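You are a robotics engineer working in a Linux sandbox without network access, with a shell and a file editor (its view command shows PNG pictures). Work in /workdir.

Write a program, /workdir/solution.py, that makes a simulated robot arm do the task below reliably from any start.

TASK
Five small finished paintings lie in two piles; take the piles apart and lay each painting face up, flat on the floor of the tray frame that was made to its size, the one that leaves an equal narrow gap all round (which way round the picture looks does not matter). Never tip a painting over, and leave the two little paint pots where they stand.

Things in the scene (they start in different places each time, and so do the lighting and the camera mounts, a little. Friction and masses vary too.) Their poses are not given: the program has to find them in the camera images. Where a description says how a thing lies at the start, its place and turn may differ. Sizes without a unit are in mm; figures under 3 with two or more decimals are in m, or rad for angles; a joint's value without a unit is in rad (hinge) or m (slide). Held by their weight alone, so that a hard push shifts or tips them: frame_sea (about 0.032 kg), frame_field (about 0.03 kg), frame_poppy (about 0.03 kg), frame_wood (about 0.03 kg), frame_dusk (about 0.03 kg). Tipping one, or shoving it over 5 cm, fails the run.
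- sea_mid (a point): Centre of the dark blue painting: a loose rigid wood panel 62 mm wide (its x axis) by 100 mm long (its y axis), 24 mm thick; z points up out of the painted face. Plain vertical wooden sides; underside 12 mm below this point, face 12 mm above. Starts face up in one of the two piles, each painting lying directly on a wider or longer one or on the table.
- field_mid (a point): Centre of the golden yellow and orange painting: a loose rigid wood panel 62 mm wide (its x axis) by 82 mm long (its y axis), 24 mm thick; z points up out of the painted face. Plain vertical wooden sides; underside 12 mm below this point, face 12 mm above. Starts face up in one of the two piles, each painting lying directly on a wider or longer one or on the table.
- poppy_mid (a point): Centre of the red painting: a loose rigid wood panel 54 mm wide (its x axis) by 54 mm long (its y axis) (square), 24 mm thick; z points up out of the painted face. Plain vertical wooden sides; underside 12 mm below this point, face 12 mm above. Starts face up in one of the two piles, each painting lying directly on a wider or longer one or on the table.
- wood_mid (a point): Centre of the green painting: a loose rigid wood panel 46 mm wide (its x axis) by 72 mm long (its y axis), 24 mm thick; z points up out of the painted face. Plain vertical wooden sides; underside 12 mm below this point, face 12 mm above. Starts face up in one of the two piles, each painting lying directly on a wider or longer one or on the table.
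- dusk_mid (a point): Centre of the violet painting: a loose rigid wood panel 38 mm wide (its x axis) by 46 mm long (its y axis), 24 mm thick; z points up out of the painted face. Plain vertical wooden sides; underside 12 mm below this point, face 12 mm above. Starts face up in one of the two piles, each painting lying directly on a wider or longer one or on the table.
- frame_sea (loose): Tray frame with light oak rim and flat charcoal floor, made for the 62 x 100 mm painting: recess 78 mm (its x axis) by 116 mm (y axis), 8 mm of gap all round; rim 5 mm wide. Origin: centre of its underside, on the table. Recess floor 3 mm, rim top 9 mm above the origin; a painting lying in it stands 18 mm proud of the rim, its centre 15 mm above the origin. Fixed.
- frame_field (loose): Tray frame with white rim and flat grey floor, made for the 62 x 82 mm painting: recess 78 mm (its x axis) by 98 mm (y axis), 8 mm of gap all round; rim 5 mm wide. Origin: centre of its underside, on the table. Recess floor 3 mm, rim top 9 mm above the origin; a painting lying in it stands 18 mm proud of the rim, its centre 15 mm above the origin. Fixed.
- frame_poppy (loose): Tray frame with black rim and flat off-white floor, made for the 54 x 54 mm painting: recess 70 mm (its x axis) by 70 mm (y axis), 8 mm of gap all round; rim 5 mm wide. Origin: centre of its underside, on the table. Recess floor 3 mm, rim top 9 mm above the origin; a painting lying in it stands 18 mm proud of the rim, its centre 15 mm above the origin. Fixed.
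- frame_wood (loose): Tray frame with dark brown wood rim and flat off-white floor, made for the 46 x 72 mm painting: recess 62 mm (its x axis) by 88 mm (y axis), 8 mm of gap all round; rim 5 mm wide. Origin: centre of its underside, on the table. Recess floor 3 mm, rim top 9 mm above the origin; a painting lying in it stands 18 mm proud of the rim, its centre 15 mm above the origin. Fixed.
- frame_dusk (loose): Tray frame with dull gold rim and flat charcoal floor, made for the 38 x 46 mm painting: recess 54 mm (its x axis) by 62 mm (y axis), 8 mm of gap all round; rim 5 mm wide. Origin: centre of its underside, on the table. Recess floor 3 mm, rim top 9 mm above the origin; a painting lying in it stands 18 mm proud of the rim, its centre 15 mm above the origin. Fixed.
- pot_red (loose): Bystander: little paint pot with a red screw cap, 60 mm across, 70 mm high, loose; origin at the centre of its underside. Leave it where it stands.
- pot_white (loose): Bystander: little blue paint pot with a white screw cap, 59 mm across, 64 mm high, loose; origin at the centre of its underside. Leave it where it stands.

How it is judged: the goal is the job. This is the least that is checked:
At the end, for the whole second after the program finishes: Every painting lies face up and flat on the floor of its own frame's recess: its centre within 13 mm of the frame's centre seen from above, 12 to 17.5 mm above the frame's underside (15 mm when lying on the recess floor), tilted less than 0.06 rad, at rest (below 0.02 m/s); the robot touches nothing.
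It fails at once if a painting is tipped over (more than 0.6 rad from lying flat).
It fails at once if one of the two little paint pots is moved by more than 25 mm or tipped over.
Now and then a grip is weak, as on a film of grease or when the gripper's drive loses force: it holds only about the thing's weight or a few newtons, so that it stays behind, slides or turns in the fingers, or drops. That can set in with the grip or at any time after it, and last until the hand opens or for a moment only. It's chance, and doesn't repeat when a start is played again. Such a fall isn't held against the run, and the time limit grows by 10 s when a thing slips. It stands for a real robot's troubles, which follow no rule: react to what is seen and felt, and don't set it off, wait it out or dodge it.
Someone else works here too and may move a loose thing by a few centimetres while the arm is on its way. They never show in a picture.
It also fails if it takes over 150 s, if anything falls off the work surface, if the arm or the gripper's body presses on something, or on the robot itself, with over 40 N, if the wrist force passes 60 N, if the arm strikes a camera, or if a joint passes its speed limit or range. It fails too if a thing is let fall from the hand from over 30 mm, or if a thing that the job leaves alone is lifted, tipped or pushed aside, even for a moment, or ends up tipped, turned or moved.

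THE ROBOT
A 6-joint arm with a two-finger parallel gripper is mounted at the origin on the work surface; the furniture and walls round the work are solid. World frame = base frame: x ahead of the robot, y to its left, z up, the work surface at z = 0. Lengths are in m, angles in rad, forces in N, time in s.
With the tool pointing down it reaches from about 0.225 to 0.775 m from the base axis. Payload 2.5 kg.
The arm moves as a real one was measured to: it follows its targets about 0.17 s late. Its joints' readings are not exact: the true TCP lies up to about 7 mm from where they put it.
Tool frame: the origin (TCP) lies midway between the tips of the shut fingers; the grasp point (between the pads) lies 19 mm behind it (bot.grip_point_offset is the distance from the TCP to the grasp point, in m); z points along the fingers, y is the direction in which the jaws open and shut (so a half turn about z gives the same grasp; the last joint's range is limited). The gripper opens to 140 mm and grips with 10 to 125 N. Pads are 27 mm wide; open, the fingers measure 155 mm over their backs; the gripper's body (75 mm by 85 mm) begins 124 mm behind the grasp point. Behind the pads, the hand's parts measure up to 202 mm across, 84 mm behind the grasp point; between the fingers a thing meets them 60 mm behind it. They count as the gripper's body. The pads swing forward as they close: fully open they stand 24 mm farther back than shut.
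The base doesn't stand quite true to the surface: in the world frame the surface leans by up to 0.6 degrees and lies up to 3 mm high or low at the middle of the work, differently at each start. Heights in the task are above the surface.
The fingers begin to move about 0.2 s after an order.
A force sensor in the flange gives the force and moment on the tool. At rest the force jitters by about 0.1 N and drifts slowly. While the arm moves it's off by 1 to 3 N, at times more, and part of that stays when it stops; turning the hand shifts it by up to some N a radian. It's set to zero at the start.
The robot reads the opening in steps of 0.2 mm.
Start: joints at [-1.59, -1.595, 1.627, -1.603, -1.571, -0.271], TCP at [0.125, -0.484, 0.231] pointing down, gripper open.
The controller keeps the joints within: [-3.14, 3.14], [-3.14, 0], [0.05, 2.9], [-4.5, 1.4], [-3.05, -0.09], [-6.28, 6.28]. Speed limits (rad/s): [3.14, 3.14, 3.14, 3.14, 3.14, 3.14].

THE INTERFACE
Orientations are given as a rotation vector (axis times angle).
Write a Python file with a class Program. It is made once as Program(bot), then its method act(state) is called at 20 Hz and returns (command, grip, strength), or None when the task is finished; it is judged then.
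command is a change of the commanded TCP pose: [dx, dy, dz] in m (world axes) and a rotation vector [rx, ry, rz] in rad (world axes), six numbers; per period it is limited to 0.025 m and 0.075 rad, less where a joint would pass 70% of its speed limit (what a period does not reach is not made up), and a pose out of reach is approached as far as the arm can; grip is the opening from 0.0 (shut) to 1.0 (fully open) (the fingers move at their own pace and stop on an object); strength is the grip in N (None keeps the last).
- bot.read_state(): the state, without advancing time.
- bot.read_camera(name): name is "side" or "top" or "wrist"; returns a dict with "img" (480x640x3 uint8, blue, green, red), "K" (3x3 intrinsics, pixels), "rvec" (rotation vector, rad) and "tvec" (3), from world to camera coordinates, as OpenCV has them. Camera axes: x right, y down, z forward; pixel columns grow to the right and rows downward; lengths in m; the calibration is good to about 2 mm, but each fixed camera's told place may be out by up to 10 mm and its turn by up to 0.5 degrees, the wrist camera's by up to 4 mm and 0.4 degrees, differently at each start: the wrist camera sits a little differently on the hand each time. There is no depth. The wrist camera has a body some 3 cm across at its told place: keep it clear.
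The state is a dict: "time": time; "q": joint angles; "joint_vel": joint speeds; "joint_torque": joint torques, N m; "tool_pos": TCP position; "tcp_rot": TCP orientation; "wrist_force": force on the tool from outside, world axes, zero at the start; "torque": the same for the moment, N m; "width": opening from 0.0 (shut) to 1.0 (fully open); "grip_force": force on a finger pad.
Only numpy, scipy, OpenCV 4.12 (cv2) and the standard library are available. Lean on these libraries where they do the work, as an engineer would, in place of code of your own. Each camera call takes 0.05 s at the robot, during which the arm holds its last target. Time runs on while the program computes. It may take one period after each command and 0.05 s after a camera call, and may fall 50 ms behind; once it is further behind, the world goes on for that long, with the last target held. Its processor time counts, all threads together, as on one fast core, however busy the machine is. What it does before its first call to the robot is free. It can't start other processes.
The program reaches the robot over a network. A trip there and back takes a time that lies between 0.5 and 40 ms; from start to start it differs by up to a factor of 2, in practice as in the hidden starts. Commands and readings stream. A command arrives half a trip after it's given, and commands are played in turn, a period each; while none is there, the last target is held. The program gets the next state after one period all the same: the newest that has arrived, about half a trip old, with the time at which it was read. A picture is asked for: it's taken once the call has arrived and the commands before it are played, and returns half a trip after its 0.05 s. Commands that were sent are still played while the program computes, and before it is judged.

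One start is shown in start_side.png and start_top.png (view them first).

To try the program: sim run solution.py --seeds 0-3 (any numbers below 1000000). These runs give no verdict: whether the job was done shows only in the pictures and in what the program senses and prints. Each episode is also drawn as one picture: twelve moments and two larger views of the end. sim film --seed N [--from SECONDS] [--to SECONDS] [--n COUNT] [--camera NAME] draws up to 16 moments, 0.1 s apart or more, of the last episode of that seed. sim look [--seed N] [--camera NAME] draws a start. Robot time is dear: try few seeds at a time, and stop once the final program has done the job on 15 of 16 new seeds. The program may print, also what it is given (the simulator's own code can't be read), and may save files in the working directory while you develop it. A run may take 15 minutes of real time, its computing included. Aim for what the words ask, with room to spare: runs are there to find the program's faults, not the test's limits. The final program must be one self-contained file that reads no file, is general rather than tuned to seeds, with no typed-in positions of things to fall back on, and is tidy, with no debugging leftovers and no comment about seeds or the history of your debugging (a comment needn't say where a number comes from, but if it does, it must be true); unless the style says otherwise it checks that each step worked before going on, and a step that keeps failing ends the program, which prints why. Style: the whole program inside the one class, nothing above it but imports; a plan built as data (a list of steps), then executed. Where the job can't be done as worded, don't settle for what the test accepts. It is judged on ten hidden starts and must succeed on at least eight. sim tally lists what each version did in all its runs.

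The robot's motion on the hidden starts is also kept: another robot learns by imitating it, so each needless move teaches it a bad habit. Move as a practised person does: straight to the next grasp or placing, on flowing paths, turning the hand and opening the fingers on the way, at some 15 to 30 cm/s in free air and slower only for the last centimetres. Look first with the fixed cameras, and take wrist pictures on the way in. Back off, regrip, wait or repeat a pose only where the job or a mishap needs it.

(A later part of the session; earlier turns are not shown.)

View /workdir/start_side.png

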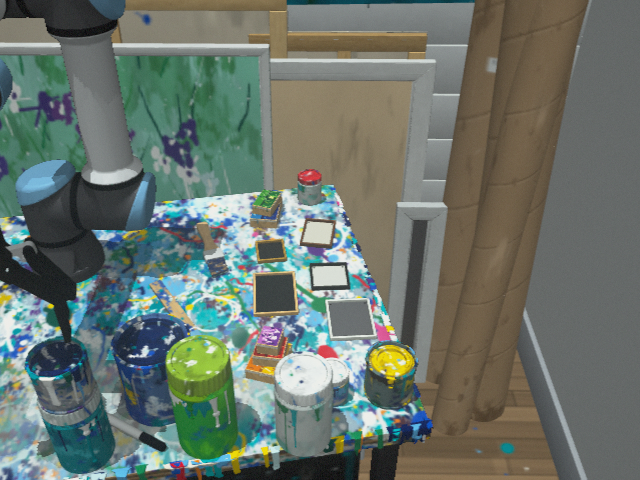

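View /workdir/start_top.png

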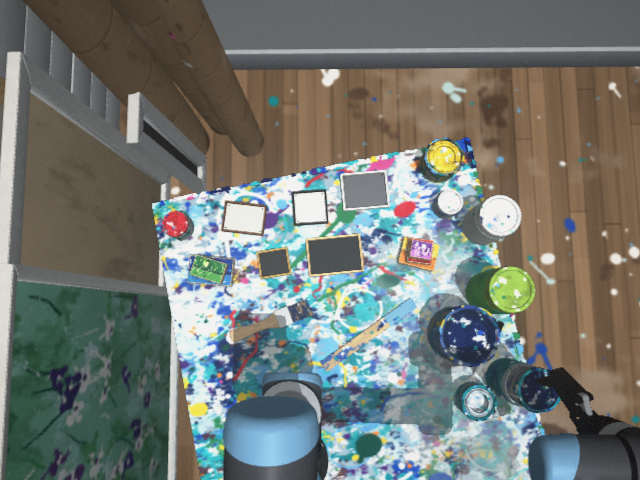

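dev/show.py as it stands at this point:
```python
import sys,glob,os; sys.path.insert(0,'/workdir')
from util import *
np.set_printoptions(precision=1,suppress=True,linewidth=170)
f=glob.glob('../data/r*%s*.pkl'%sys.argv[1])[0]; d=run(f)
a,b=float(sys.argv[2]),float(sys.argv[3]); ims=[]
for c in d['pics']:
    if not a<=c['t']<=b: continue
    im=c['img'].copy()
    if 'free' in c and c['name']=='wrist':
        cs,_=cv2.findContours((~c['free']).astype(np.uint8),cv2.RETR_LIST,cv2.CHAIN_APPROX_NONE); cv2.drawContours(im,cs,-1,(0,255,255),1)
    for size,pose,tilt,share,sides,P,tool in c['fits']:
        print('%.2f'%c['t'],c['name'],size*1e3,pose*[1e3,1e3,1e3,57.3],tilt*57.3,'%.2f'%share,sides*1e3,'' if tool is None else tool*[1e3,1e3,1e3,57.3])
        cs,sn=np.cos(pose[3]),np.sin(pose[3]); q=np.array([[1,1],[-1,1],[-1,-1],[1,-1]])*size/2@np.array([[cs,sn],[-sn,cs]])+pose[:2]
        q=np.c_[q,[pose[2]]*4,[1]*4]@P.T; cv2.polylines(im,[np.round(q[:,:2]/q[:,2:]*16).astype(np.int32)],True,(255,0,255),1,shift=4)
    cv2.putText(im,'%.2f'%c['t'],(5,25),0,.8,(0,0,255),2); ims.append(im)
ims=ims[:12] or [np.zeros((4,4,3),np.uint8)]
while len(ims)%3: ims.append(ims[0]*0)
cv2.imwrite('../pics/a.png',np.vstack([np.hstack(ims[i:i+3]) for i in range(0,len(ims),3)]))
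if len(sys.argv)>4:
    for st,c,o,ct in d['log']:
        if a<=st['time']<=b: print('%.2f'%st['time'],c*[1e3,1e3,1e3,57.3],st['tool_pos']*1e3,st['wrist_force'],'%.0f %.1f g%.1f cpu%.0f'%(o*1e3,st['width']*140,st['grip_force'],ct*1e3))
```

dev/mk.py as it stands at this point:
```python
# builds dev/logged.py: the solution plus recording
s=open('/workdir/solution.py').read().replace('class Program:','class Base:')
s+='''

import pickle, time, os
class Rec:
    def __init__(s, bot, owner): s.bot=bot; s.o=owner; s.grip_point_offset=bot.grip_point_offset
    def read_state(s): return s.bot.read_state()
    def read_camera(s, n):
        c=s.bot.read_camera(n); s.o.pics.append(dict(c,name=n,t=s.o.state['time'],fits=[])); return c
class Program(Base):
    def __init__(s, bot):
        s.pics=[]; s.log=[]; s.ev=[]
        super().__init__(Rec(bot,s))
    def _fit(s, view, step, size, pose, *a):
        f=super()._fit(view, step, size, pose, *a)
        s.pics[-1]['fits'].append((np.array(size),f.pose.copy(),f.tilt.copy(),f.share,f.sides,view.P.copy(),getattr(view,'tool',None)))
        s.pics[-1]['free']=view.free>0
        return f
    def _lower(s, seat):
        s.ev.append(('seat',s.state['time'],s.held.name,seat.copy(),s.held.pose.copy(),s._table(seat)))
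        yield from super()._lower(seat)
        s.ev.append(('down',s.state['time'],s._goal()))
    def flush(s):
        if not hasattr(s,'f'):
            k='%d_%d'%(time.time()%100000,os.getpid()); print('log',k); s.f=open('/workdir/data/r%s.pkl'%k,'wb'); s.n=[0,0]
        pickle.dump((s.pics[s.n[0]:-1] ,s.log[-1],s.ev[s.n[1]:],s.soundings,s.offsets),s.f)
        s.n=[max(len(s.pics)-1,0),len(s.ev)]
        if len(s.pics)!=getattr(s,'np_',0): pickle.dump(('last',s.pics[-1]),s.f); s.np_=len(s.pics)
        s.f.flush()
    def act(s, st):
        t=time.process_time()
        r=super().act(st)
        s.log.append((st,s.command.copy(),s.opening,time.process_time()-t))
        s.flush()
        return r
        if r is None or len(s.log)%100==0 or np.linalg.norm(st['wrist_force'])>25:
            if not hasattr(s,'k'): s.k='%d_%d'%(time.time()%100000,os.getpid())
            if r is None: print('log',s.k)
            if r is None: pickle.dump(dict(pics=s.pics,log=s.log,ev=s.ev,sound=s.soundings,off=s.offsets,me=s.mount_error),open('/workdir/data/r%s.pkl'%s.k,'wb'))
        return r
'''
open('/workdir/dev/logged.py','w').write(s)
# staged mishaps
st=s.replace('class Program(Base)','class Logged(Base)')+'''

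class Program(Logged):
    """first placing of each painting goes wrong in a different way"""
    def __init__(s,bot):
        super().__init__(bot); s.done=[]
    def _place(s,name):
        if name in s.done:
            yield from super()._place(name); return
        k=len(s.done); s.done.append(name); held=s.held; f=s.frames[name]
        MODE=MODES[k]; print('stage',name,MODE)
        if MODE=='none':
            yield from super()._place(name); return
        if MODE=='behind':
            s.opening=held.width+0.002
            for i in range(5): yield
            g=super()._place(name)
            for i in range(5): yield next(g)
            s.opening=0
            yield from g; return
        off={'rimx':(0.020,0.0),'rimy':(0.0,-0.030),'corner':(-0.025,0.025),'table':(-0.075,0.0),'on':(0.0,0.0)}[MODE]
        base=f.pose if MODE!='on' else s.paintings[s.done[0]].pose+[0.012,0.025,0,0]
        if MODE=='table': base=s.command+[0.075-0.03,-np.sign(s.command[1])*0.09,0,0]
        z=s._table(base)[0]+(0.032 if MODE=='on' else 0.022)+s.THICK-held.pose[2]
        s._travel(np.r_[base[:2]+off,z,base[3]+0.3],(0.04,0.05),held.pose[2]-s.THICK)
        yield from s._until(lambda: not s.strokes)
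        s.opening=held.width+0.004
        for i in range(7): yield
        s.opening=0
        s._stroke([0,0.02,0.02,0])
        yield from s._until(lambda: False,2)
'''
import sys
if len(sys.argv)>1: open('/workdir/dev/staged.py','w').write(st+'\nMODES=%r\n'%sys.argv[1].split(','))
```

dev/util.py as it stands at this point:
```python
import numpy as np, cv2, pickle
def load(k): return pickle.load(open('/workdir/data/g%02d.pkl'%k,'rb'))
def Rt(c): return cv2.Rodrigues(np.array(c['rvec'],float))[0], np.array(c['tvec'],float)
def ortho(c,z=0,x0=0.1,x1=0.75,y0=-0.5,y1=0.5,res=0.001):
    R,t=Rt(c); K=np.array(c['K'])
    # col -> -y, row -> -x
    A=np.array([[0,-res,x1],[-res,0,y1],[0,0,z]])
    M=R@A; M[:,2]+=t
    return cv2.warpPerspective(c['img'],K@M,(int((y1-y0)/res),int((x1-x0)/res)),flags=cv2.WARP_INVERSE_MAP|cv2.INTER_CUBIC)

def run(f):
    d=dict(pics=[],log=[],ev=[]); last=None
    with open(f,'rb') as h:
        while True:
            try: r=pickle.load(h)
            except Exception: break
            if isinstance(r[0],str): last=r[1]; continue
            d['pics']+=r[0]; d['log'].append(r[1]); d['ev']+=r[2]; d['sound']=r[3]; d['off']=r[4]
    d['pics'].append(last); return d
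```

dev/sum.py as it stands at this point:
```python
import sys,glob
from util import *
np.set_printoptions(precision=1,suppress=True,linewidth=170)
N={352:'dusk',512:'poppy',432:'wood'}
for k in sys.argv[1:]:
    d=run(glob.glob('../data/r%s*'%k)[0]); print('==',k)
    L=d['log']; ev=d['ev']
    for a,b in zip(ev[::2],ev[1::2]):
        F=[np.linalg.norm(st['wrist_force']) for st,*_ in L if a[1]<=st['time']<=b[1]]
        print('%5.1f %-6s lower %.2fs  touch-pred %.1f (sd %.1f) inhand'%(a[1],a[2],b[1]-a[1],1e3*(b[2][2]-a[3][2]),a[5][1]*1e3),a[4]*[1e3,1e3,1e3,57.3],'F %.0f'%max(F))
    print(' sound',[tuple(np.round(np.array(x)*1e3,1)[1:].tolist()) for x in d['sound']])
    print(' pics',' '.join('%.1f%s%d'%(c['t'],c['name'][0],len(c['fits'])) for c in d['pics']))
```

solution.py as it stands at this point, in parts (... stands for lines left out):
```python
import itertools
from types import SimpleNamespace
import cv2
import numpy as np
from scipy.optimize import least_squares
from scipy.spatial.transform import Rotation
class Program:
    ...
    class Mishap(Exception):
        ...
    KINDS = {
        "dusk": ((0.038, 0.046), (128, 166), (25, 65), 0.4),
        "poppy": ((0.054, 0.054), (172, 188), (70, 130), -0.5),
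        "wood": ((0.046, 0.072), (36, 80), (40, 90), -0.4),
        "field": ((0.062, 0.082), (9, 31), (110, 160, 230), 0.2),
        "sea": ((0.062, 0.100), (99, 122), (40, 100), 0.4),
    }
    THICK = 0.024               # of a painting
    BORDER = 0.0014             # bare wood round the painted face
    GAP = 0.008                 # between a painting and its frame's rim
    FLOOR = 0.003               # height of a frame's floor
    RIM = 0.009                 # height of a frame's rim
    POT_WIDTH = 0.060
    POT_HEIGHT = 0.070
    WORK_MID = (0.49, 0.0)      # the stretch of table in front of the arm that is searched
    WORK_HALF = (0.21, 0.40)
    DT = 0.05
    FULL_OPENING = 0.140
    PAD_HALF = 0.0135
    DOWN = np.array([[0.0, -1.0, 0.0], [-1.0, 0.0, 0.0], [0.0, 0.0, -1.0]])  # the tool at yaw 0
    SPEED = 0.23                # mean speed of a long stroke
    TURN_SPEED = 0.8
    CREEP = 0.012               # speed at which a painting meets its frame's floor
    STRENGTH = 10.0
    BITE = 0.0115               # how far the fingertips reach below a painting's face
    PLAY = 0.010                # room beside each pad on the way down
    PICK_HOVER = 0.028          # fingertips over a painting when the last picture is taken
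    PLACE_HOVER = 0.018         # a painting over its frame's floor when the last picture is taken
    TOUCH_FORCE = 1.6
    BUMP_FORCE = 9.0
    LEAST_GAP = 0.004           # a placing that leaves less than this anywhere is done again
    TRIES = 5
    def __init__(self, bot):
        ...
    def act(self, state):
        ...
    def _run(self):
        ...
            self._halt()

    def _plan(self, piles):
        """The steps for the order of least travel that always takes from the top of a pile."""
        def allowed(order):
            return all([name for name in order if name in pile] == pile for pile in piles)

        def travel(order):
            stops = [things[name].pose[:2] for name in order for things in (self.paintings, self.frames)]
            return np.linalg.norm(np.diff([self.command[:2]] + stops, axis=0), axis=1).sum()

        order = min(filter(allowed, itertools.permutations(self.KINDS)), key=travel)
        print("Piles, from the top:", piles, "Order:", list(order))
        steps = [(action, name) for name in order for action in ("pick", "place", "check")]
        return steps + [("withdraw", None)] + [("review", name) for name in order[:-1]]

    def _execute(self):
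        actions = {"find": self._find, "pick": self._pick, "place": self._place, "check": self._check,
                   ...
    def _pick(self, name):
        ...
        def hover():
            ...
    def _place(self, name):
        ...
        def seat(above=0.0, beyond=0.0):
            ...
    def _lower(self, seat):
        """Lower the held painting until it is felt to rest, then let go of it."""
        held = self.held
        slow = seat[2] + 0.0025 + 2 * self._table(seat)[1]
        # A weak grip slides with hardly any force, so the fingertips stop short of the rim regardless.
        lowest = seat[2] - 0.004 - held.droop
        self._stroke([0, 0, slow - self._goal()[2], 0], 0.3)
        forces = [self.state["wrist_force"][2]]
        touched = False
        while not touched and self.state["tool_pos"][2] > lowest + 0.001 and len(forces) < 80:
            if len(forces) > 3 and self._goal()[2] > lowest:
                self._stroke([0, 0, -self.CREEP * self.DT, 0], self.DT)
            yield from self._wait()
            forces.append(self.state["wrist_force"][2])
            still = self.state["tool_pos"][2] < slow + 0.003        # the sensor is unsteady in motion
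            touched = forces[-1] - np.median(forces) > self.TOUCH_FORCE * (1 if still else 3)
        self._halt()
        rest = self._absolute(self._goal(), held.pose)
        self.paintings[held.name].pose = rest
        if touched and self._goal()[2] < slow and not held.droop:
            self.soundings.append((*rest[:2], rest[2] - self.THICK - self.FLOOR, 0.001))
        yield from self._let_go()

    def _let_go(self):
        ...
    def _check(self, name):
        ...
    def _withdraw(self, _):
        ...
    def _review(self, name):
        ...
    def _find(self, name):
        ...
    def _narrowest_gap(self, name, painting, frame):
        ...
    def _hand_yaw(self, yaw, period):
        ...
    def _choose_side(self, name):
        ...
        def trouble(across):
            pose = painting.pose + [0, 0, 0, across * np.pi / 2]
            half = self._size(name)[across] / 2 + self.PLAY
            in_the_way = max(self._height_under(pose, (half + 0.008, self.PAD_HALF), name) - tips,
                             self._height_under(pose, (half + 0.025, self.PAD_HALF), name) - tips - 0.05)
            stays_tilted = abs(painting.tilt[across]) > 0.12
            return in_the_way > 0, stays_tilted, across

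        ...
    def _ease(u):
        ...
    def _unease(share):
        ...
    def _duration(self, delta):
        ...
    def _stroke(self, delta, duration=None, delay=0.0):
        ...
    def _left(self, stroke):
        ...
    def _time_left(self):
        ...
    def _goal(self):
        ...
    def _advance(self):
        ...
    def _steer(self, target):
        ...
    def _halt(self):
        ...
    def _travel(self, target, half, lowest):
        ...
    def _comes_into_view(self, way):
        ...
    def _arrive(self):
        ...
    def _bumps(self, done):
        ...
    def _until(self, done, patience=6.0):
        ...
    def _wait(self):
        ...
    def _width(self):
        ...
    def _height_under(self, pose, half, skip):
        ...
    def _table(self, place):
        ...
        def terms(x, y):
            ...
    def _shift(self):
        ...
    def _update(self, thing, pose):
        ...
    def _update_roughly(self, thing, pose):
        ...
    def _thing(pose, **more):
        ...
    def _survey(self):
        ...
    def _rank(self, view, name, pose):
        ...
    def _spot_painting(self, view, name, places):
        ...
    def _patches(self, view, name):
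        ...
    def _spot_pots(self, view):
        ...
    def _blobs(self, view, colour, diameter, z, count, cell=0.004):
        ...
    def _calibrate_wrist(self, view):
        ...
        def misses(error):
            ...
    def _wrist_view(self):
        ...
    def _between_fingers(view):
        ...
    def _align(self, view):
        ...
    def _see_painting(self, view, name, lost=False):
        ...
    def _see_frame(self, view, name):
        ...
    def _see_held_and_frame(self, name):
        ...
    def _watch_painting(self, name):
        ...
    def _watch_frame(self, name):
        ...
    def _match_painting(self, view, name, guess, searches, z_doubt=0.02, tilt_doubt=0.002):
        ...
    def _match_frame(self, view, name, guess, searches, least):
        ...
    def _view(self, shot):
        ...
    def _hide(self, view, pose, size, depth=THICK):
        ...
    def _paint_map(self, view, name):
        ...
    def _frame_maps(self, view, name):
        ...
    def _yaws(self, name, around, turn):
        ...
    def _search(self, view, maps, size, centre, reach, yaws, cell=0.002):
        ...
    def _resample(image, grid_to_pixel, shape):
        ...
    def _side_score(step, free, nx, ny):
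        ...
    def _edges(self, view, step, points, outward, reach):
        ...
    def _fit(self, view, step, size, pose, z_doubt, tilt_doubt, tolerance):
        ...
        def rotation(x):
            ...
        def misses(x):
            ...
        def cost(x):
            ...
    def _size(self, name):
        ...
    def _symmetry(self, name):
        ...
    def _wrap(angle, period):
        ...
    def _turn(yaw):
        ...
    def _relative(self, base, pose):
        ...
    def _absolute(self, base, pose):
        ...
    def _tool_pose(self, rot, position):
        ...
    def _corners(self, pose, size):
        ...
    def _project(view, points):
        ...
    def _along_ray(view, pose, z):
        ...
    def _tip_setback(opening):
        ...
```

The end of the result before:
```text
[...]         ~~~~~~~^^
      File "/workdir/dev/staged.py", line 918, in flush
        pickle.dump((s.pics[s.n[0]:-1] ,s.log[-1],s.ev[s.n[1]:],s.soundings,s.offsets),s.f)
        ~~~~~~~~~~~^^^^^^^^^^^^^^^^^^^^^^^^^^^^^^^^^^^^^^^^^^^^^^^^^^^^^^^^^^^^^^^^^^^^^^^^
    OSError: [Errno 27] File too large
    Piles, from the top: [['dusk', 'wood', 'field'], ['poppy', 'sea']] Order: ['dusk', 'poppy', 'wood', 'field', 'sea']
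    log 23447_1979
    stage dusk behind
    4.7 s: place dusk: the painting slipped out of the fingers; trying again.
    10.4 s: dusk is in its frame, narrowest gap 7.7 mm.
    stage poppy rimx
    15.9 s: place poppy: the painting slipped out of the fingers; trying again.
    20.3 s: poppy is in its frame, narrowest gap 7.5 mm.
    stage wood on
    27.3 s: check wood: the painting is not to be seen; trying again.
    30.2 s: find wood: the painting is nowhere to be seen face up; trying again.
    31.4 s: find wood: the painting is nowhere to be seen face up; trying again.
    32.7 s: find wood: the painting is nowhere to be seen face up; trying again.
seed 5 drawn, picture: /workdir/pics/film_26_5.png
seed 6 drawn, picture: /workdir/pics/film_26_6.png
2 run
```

```bash
cd /workdir/dev; python3 show.py 23447_1980 25 35 | cut -c1-140; cp ../pics/a.png ../pics/b.png; python3 show.py 23447_1979 26 31 | cut -c1-140
```

View /workdir/pics/a.png

View /workdir/pics/b.png

```text
25.97 wrist [59.2 97.2] [417.9 206.7  26.1 -20. ] [0. 0.] 0.00 [0. 0. 0. 0.] [580.7   6.3  62.5  23.6]
25.97 wrist [59.2 97.2] [394.7 283.3  26.1 -98.5] [0. 0.] 0.00 [0. 0. 0. 0.] [580.7   6.3  62.5  23.6]
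26.48 wrist [59.2 97.2] [486.6 144.3  26.3  88.8] [ 0.7 -0.6] 0.71 [0.  5.  0.  7.5] [580.7   6.3  62.6  23.6]
26.48 wrist [59.2 97.2] [509.8 143.9  51.    4.1] [0.3 0.5] 0.50 [5. 0. 0. 5.] [580.7   6.3  62.6  23.6]
26.48 wrist [59.2 97.2] [507.  120.5  74.2  78.6] [ 0.7 -0.8] 0.67 [0. 5. 0. 5.] [580.7   6.3  62.6  23.6]
28.60 wrist [59.2 97.2] [425.  232.9  25.7   6.2] [-0.4 -3.8] 0.22 [15.  20.  12.5 17.5] [431.6 247.8 159.9  23.6]
28.60 wrist [59.2 97.2] [428.3 233.1  56.7   9.9] [-1.8  3.6] 0.20 [20.  15.  17.5  7.5] [431.6 247.8 159.9  23.6]
28.60 wrist [59.2 97.2] [423.  230.1  73.   -0.5] [-0.4 -0.1] 0.22 [22.5 15.  12.5 15. ] [431.6 247.8 159.9  23.6]
30.44 wrist [59.2 97.2] [578.6  15.   41.6  10.8] [-11.6   0.6] 0.97 [92.5 90.  47.5 55. ] [559.1  56.8 159.9  23.5]
30.44 wrist [59.2 97.2] [578.6  15.   41.8  10.8] [-11.6   0.7] 0.98 [92.5 92.5 50.  55. ] [559.1  56.8 159.9  23.5]
30.44 wrist [59.2 97.2] [578.5  15.2  42.8  11. ] [-10.4  -0.8] 0.75 [87.5 80.   0.  55. ] [559.1  56.8 159.9  23.5]
33.61 wrist [59.2 97.2] [579.2  15.   44.4  10.9] [-12.7   1.8] 0.99 [92.5 92.5 52.5 55. ] [578.7  15.  101.6 -78.9]
33.61 wrist [59.2 97.2] [579.2  15.   44.4  10.9] [-12.7   1.8] 0.99 [92.5 92.5 52.5 55. ] [578.7  15.  101.6 -78.9]
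27.26 wrist [43.2 69.2] [ 397.3 -256.2   52.   -24.1] [0. 0.] 0.00 [0. 0. 0. 0.] [443.5 149.3  66.3  26.1]
27.26 wrist [43.2 69.2] [ 381.7 -172.6   52.  -102.6] [0. 0.] 0.00 [0. 0. 0. 0.] [443.5 149.3  66.3  26.1]
27.77 wrist [43.2 69.2] [ 336.4 -155.    27.   -90. ] [0. 0.] 0.00 [0. 0. 0. 0.] [443.6 149.3  66.3  26.1]
27.77 wrist [43.2 69.2] [ 336.4 -155.    51.   -90. ] [0. 0.] 0.00 [0. 0. 0. 0.] [443.6 149.3  66.3  26.1]
27.77 wrist [43.2 69.2] [ 336.4 -155.    75.   -90. ] [0. 0.] 0.00 [0. 0. 0. 0.] [443.6 149.3  66.3  26.1]
30.18 wrist [43.2 69.2] [ 421.2 -150.7   27.    29.5] [-0. -0.] 0.34 [ 0. 50.  0.  0.] [ 410.7 -206.6  159.8   26.1]
30.18 wrist [43.2 69.2] [ 422.6 -154.7   51.    29.2] [-0.  0.] 0.34 [ 0. 50.  0.  0.] [ 410.7 -206.6  159.8   26.1]
30.18 wrist [43.2 69.2] [ 534.2 -168.4   70.9   -4.3] [-5.2  9.1] 0.27 [20.  12.5 22.5  0. ] [ 410.7 -206.6  159.8   26.1]
30.18 wrist [43.2 69.2] [ 417.9 -144.7   27.    28.9] [-0.  0.] 0.38 [ 0.  45.   2.5  0. ] [ 410.4 -209.4  150.8   26.1]
30.18 wrist [43.2 69.2] [ 427.3 -163.6   51.    30.2] [-0. -0.] 0.33 [ 0.  47.5  0.   0. ] [ 410.4 -209.4  150.8   26.1]
30.18 wrist [43.2 69.2] [ 534.8 -168.2   65.8   -4.9] [-3.  6.] 0.24 [15. 15. 20.  0.] [ 410.4 -209.4  150.8   26.1]
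```

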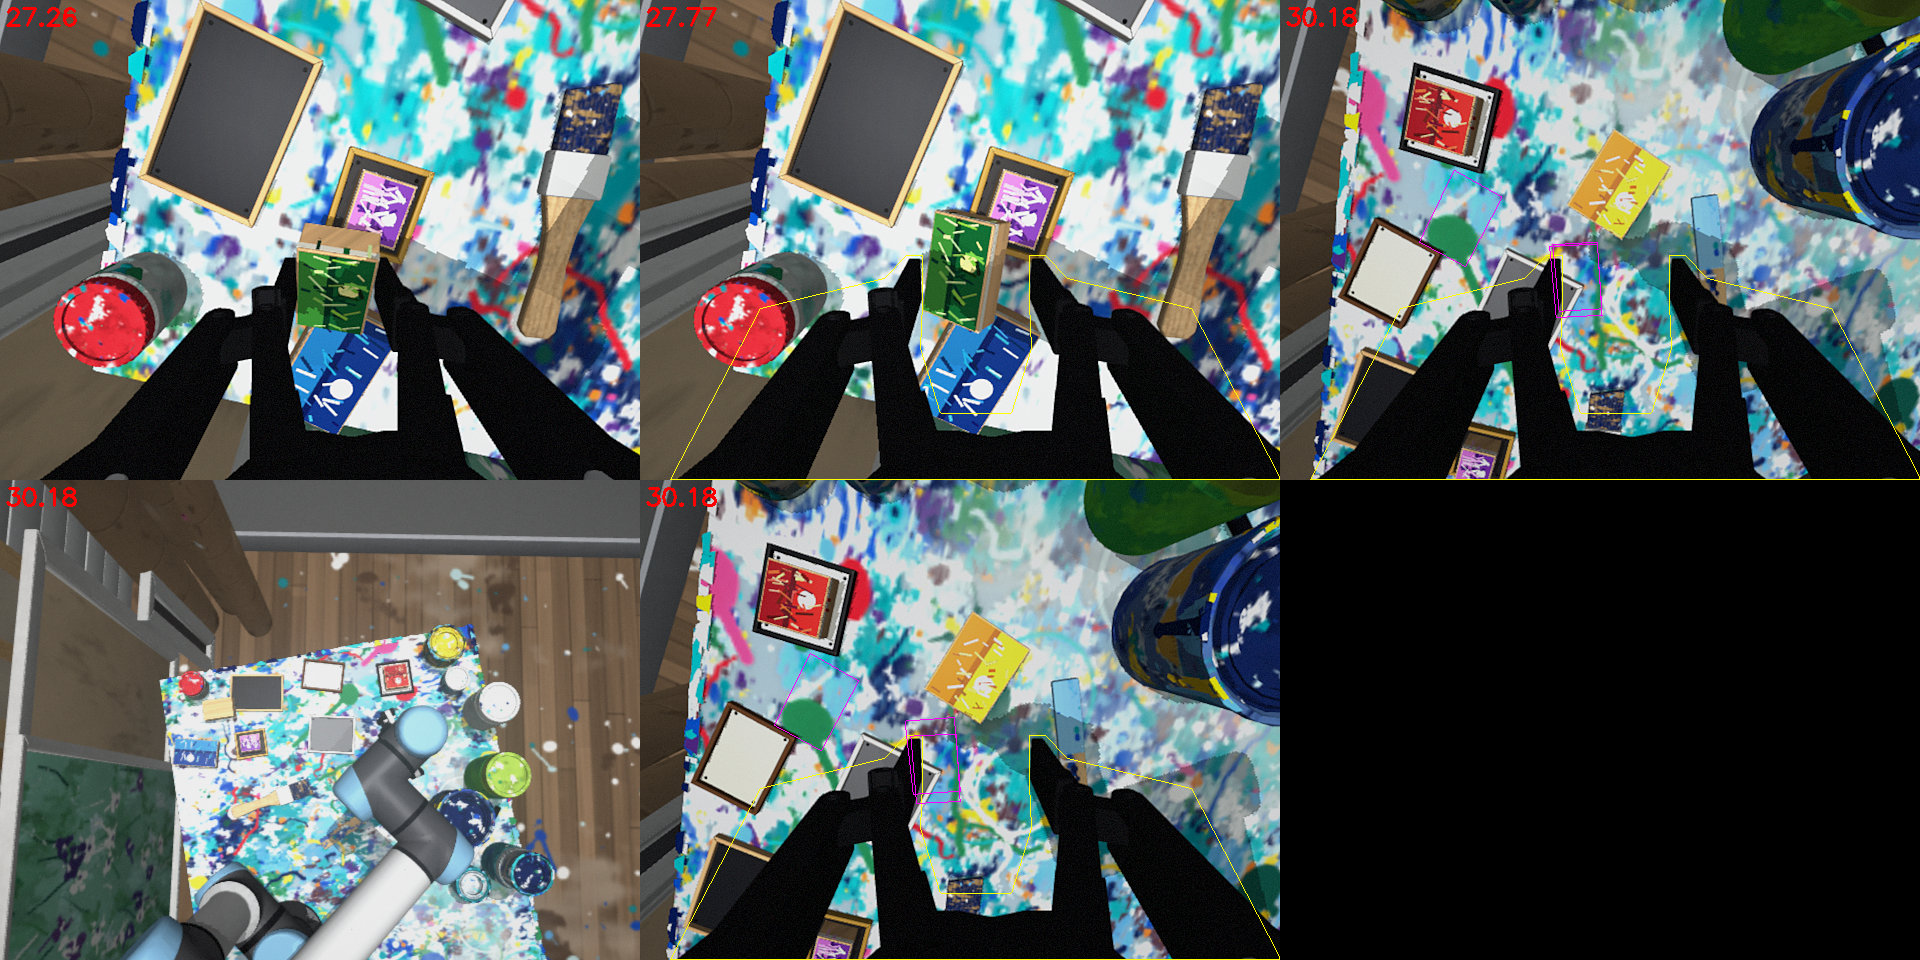

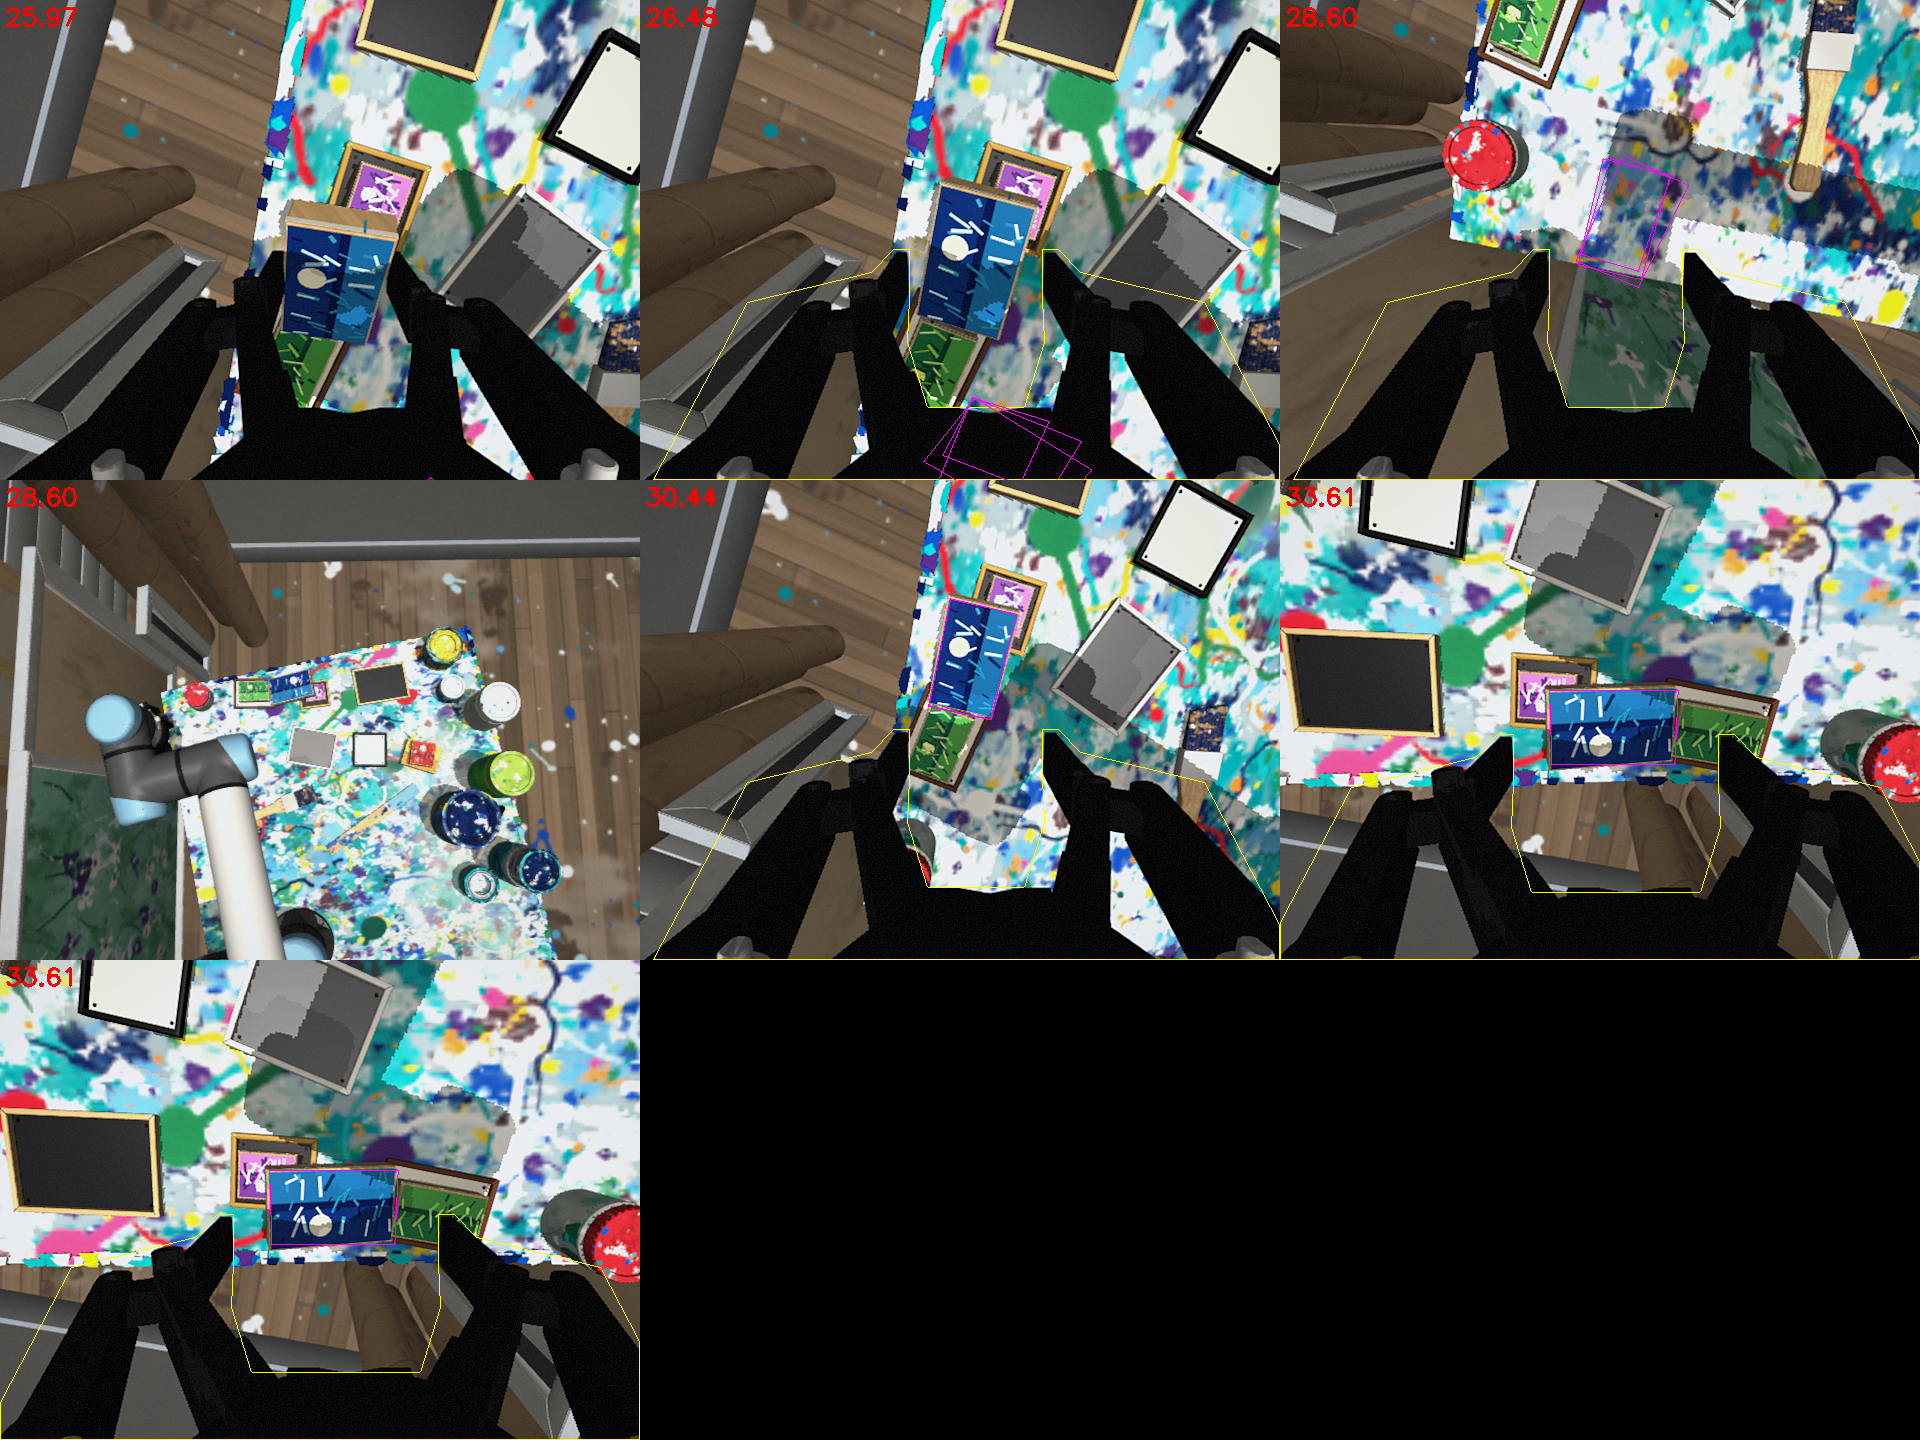

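```bash
cd /workdir; python3 - <<'E'
s=open('solution.py').read()
def rep(a,b):
    global s
    assert s.count(a)==1,(s.count(a),a); s=s.replace(a,b)
rep('''        """The steps for the order of least travel that always takes from the top of a pile."""
''','''        """The steps, for an order that always takes from the top of a pile, is short, and seldom
        carries a painting over one already laid."""
''')
rep('''        def travel(order):
            stops = [things[name].pose[:2] for name in order for things in (self.paintings, self.frames)]
            return np.linalg.norm(np.diff([self.command[:2]] + stops, axis=0), axis=1).sum()

        order = min(filter(allowed, itertools.permutations(self.KINDS)), key=travel)
''','''        def passes_over(name, laid):
            way = np.linspace(self.paintings[name].pose[:2], self.frames[name].pose[:2], 20)
            return np.linalg.norm(way - self.frames[laid].pose[:2], axis=1).min() < 0.07

        def cost(order):
            stops = [things[name].pose[:2] for name in order for things in (self.paintings, self.frames)]
            travel = np.linalg.norm(np.diff([self.command[:2]] + stops, axis=0), axis=1).sum()
            return travel + 0.1 * sum(passes_over(name, laid) for laid, name in itertools.combinations(order, 2))

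        order = min(filter(allowed, itertools.permutations(self.KINDS)), key=cost)
''')
rep('''            stays_tilted = abs(painting.tilt[across]) > 0.12
            return in_the_way > 0, stays_tilted, across''','''            low_side = abs(np.sin(painting.tilt[1 - across])) * self._size(name)[across] / 2
            return in_the_way > -0.003, low_side > self.BITE / 2, across''')
rep('''        slow = seat[2] + 0.0025 + 2 * self._table(seat)[1]
        # A weak grip slides with hardly any force, so the fingertips stop short of the rim regardless.
        lowest = seat[2] - 0.004 - held.droop
''','''        table, doubt = self._table(seat)
        # A weak grip slides with hardly any force, so the fingertips stop short of the rim regardless.
        lowest = max(seat[2] - held.droop - 0.004, table + self.RIM + 0.001 - self._tip_setback(held.width))
        slow = max(seat[2], lowest) + 0.0025 + 2 * doubt
''')
open('solution.py','w').write(s)
s=open('dev/mk.py').read()
s=s.replace("        pickle.dump((s.pics[s.n[0]:-1]","        if s.f.tell()>4e7: s.f=open(s.f.name+'+','wb')\n        pickle.dump((s.pics[s.n[0]:-1]")
s=s.replace('''        s.opening=held.width+0.004
        for i in range(7): yield
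        s.opening=0
        s._stroke([0,0.02,0.02,0])
''','''        s.opening=held.width+0.01
        for i in range(7): yield
        s._stroke([0,0,0.03,0])
        for i in range(8): yield
        s.opening=0
''')
open('dev/mk.py','w').write(s)
s=open('dev/util.py').read()
s=s.replace("    with open(f,'rb') as h:","    import glob\n    for g in sorted(glob.glob(f+'*')):\n      with open(g,'rb') as h:")
open('dev/util.py','w').write(s)
E
sed -i "s/glob.glob('..\/data\/r%s\*'%k)/glob.glob('..\/data\/r%s*.pkl'%k)/" dev/sum.py dev/plot.py; rm data/r23447*; python3 dev/mk.py rimy,table,on,corner,behind; sim run dev/staged.py --seeds 7-8
```

```text
seed 7: ran (24.95 s, 3.85 s of it while the program computed)
  peaks (forces smoothed over 0.04 s; joint_speed as a share of its limit): {'wrist_N': 25.15, 'joint_speed': 0.36}
  printed:
    Piles, from the top: [['dusk', 'poppy', 'sea'], ['wood', 'field']] Order: ['dusk', 'wood', 'field', 'poppy', 'sea']
    log 23571_2071
    stage dusk rimy
    7.0 s: place dusk: the painting slipped out of the fingers; trying again.
    11.4 s: dusk is in its frame, narrowest gap 7.0 mm.
    stage wood table
    15.6 s: place wood: the painting slipped out of the fingers; trying again.
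    18.0 s: find wood: the painting is nowhere to be seen face up; trying again.
    19.7 s: find wood: the painting is nowhere to be seen face up; trying again.
    21.5 s: find wood: the painting is nowhere to be seen face up; trying again.
    Giving up: wood failed 5 times, last in 'find': the painting is nowhere to be seen face up.
seed 8: ran (54.74 s, 1.72 s of it while the program computed)
  peaks (forces smoothed over 0.04 s; joint_speed as a share of its limit): {'wrist_N': 22.04, 'joint_speed': 0.4}; upsets: ['frame_sea was moved 16 mm at 18.2 s']
  printed:
    Piles, from the top: [['dusk', 'poppy', 'field'], ['wood', 'sea']] Order: ['wood', 'sea', 'dusk', 'poppy', 'field']
    log 23570_2073
    stage wood rimy
    6.5 s: place wood: the painting slipped out of the fingers; trying again.
    10.6 s: wood is in its frame, narrowest gap 7.4 mm.
    stage sea table
    15.0 s: place sea: the painting slipped out of the fingers; trying again.
    22.4 s: sea is in its frame, narrowest gap 5.9 mm.
    stage dusk on
    28.2 s: place dusk: the painting slipped out of the fingers; trying again.
    33.3 s: dusk is in its frame, narrowest gap 7.6 mm.
    stage poppy corner
    38.9 s: place poppy: the painting slipped out of the fingers; trying again.
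    43.0 s: poppy is in its frame, narrowest gap 7.5 mm.
    stage field behind
    47.0 s: place field: the painting slipped out of the fingers; trying again.
    52.4 s: field is in its frame, narrowest gap 7.5 mm.
    All five paintings lie in their frames.
seed 7 drawn, picture: /workdir/pics/film_28_7.png
seed 8 drawn, picture: /workdir/pics/film_28_8.png
2 run
```

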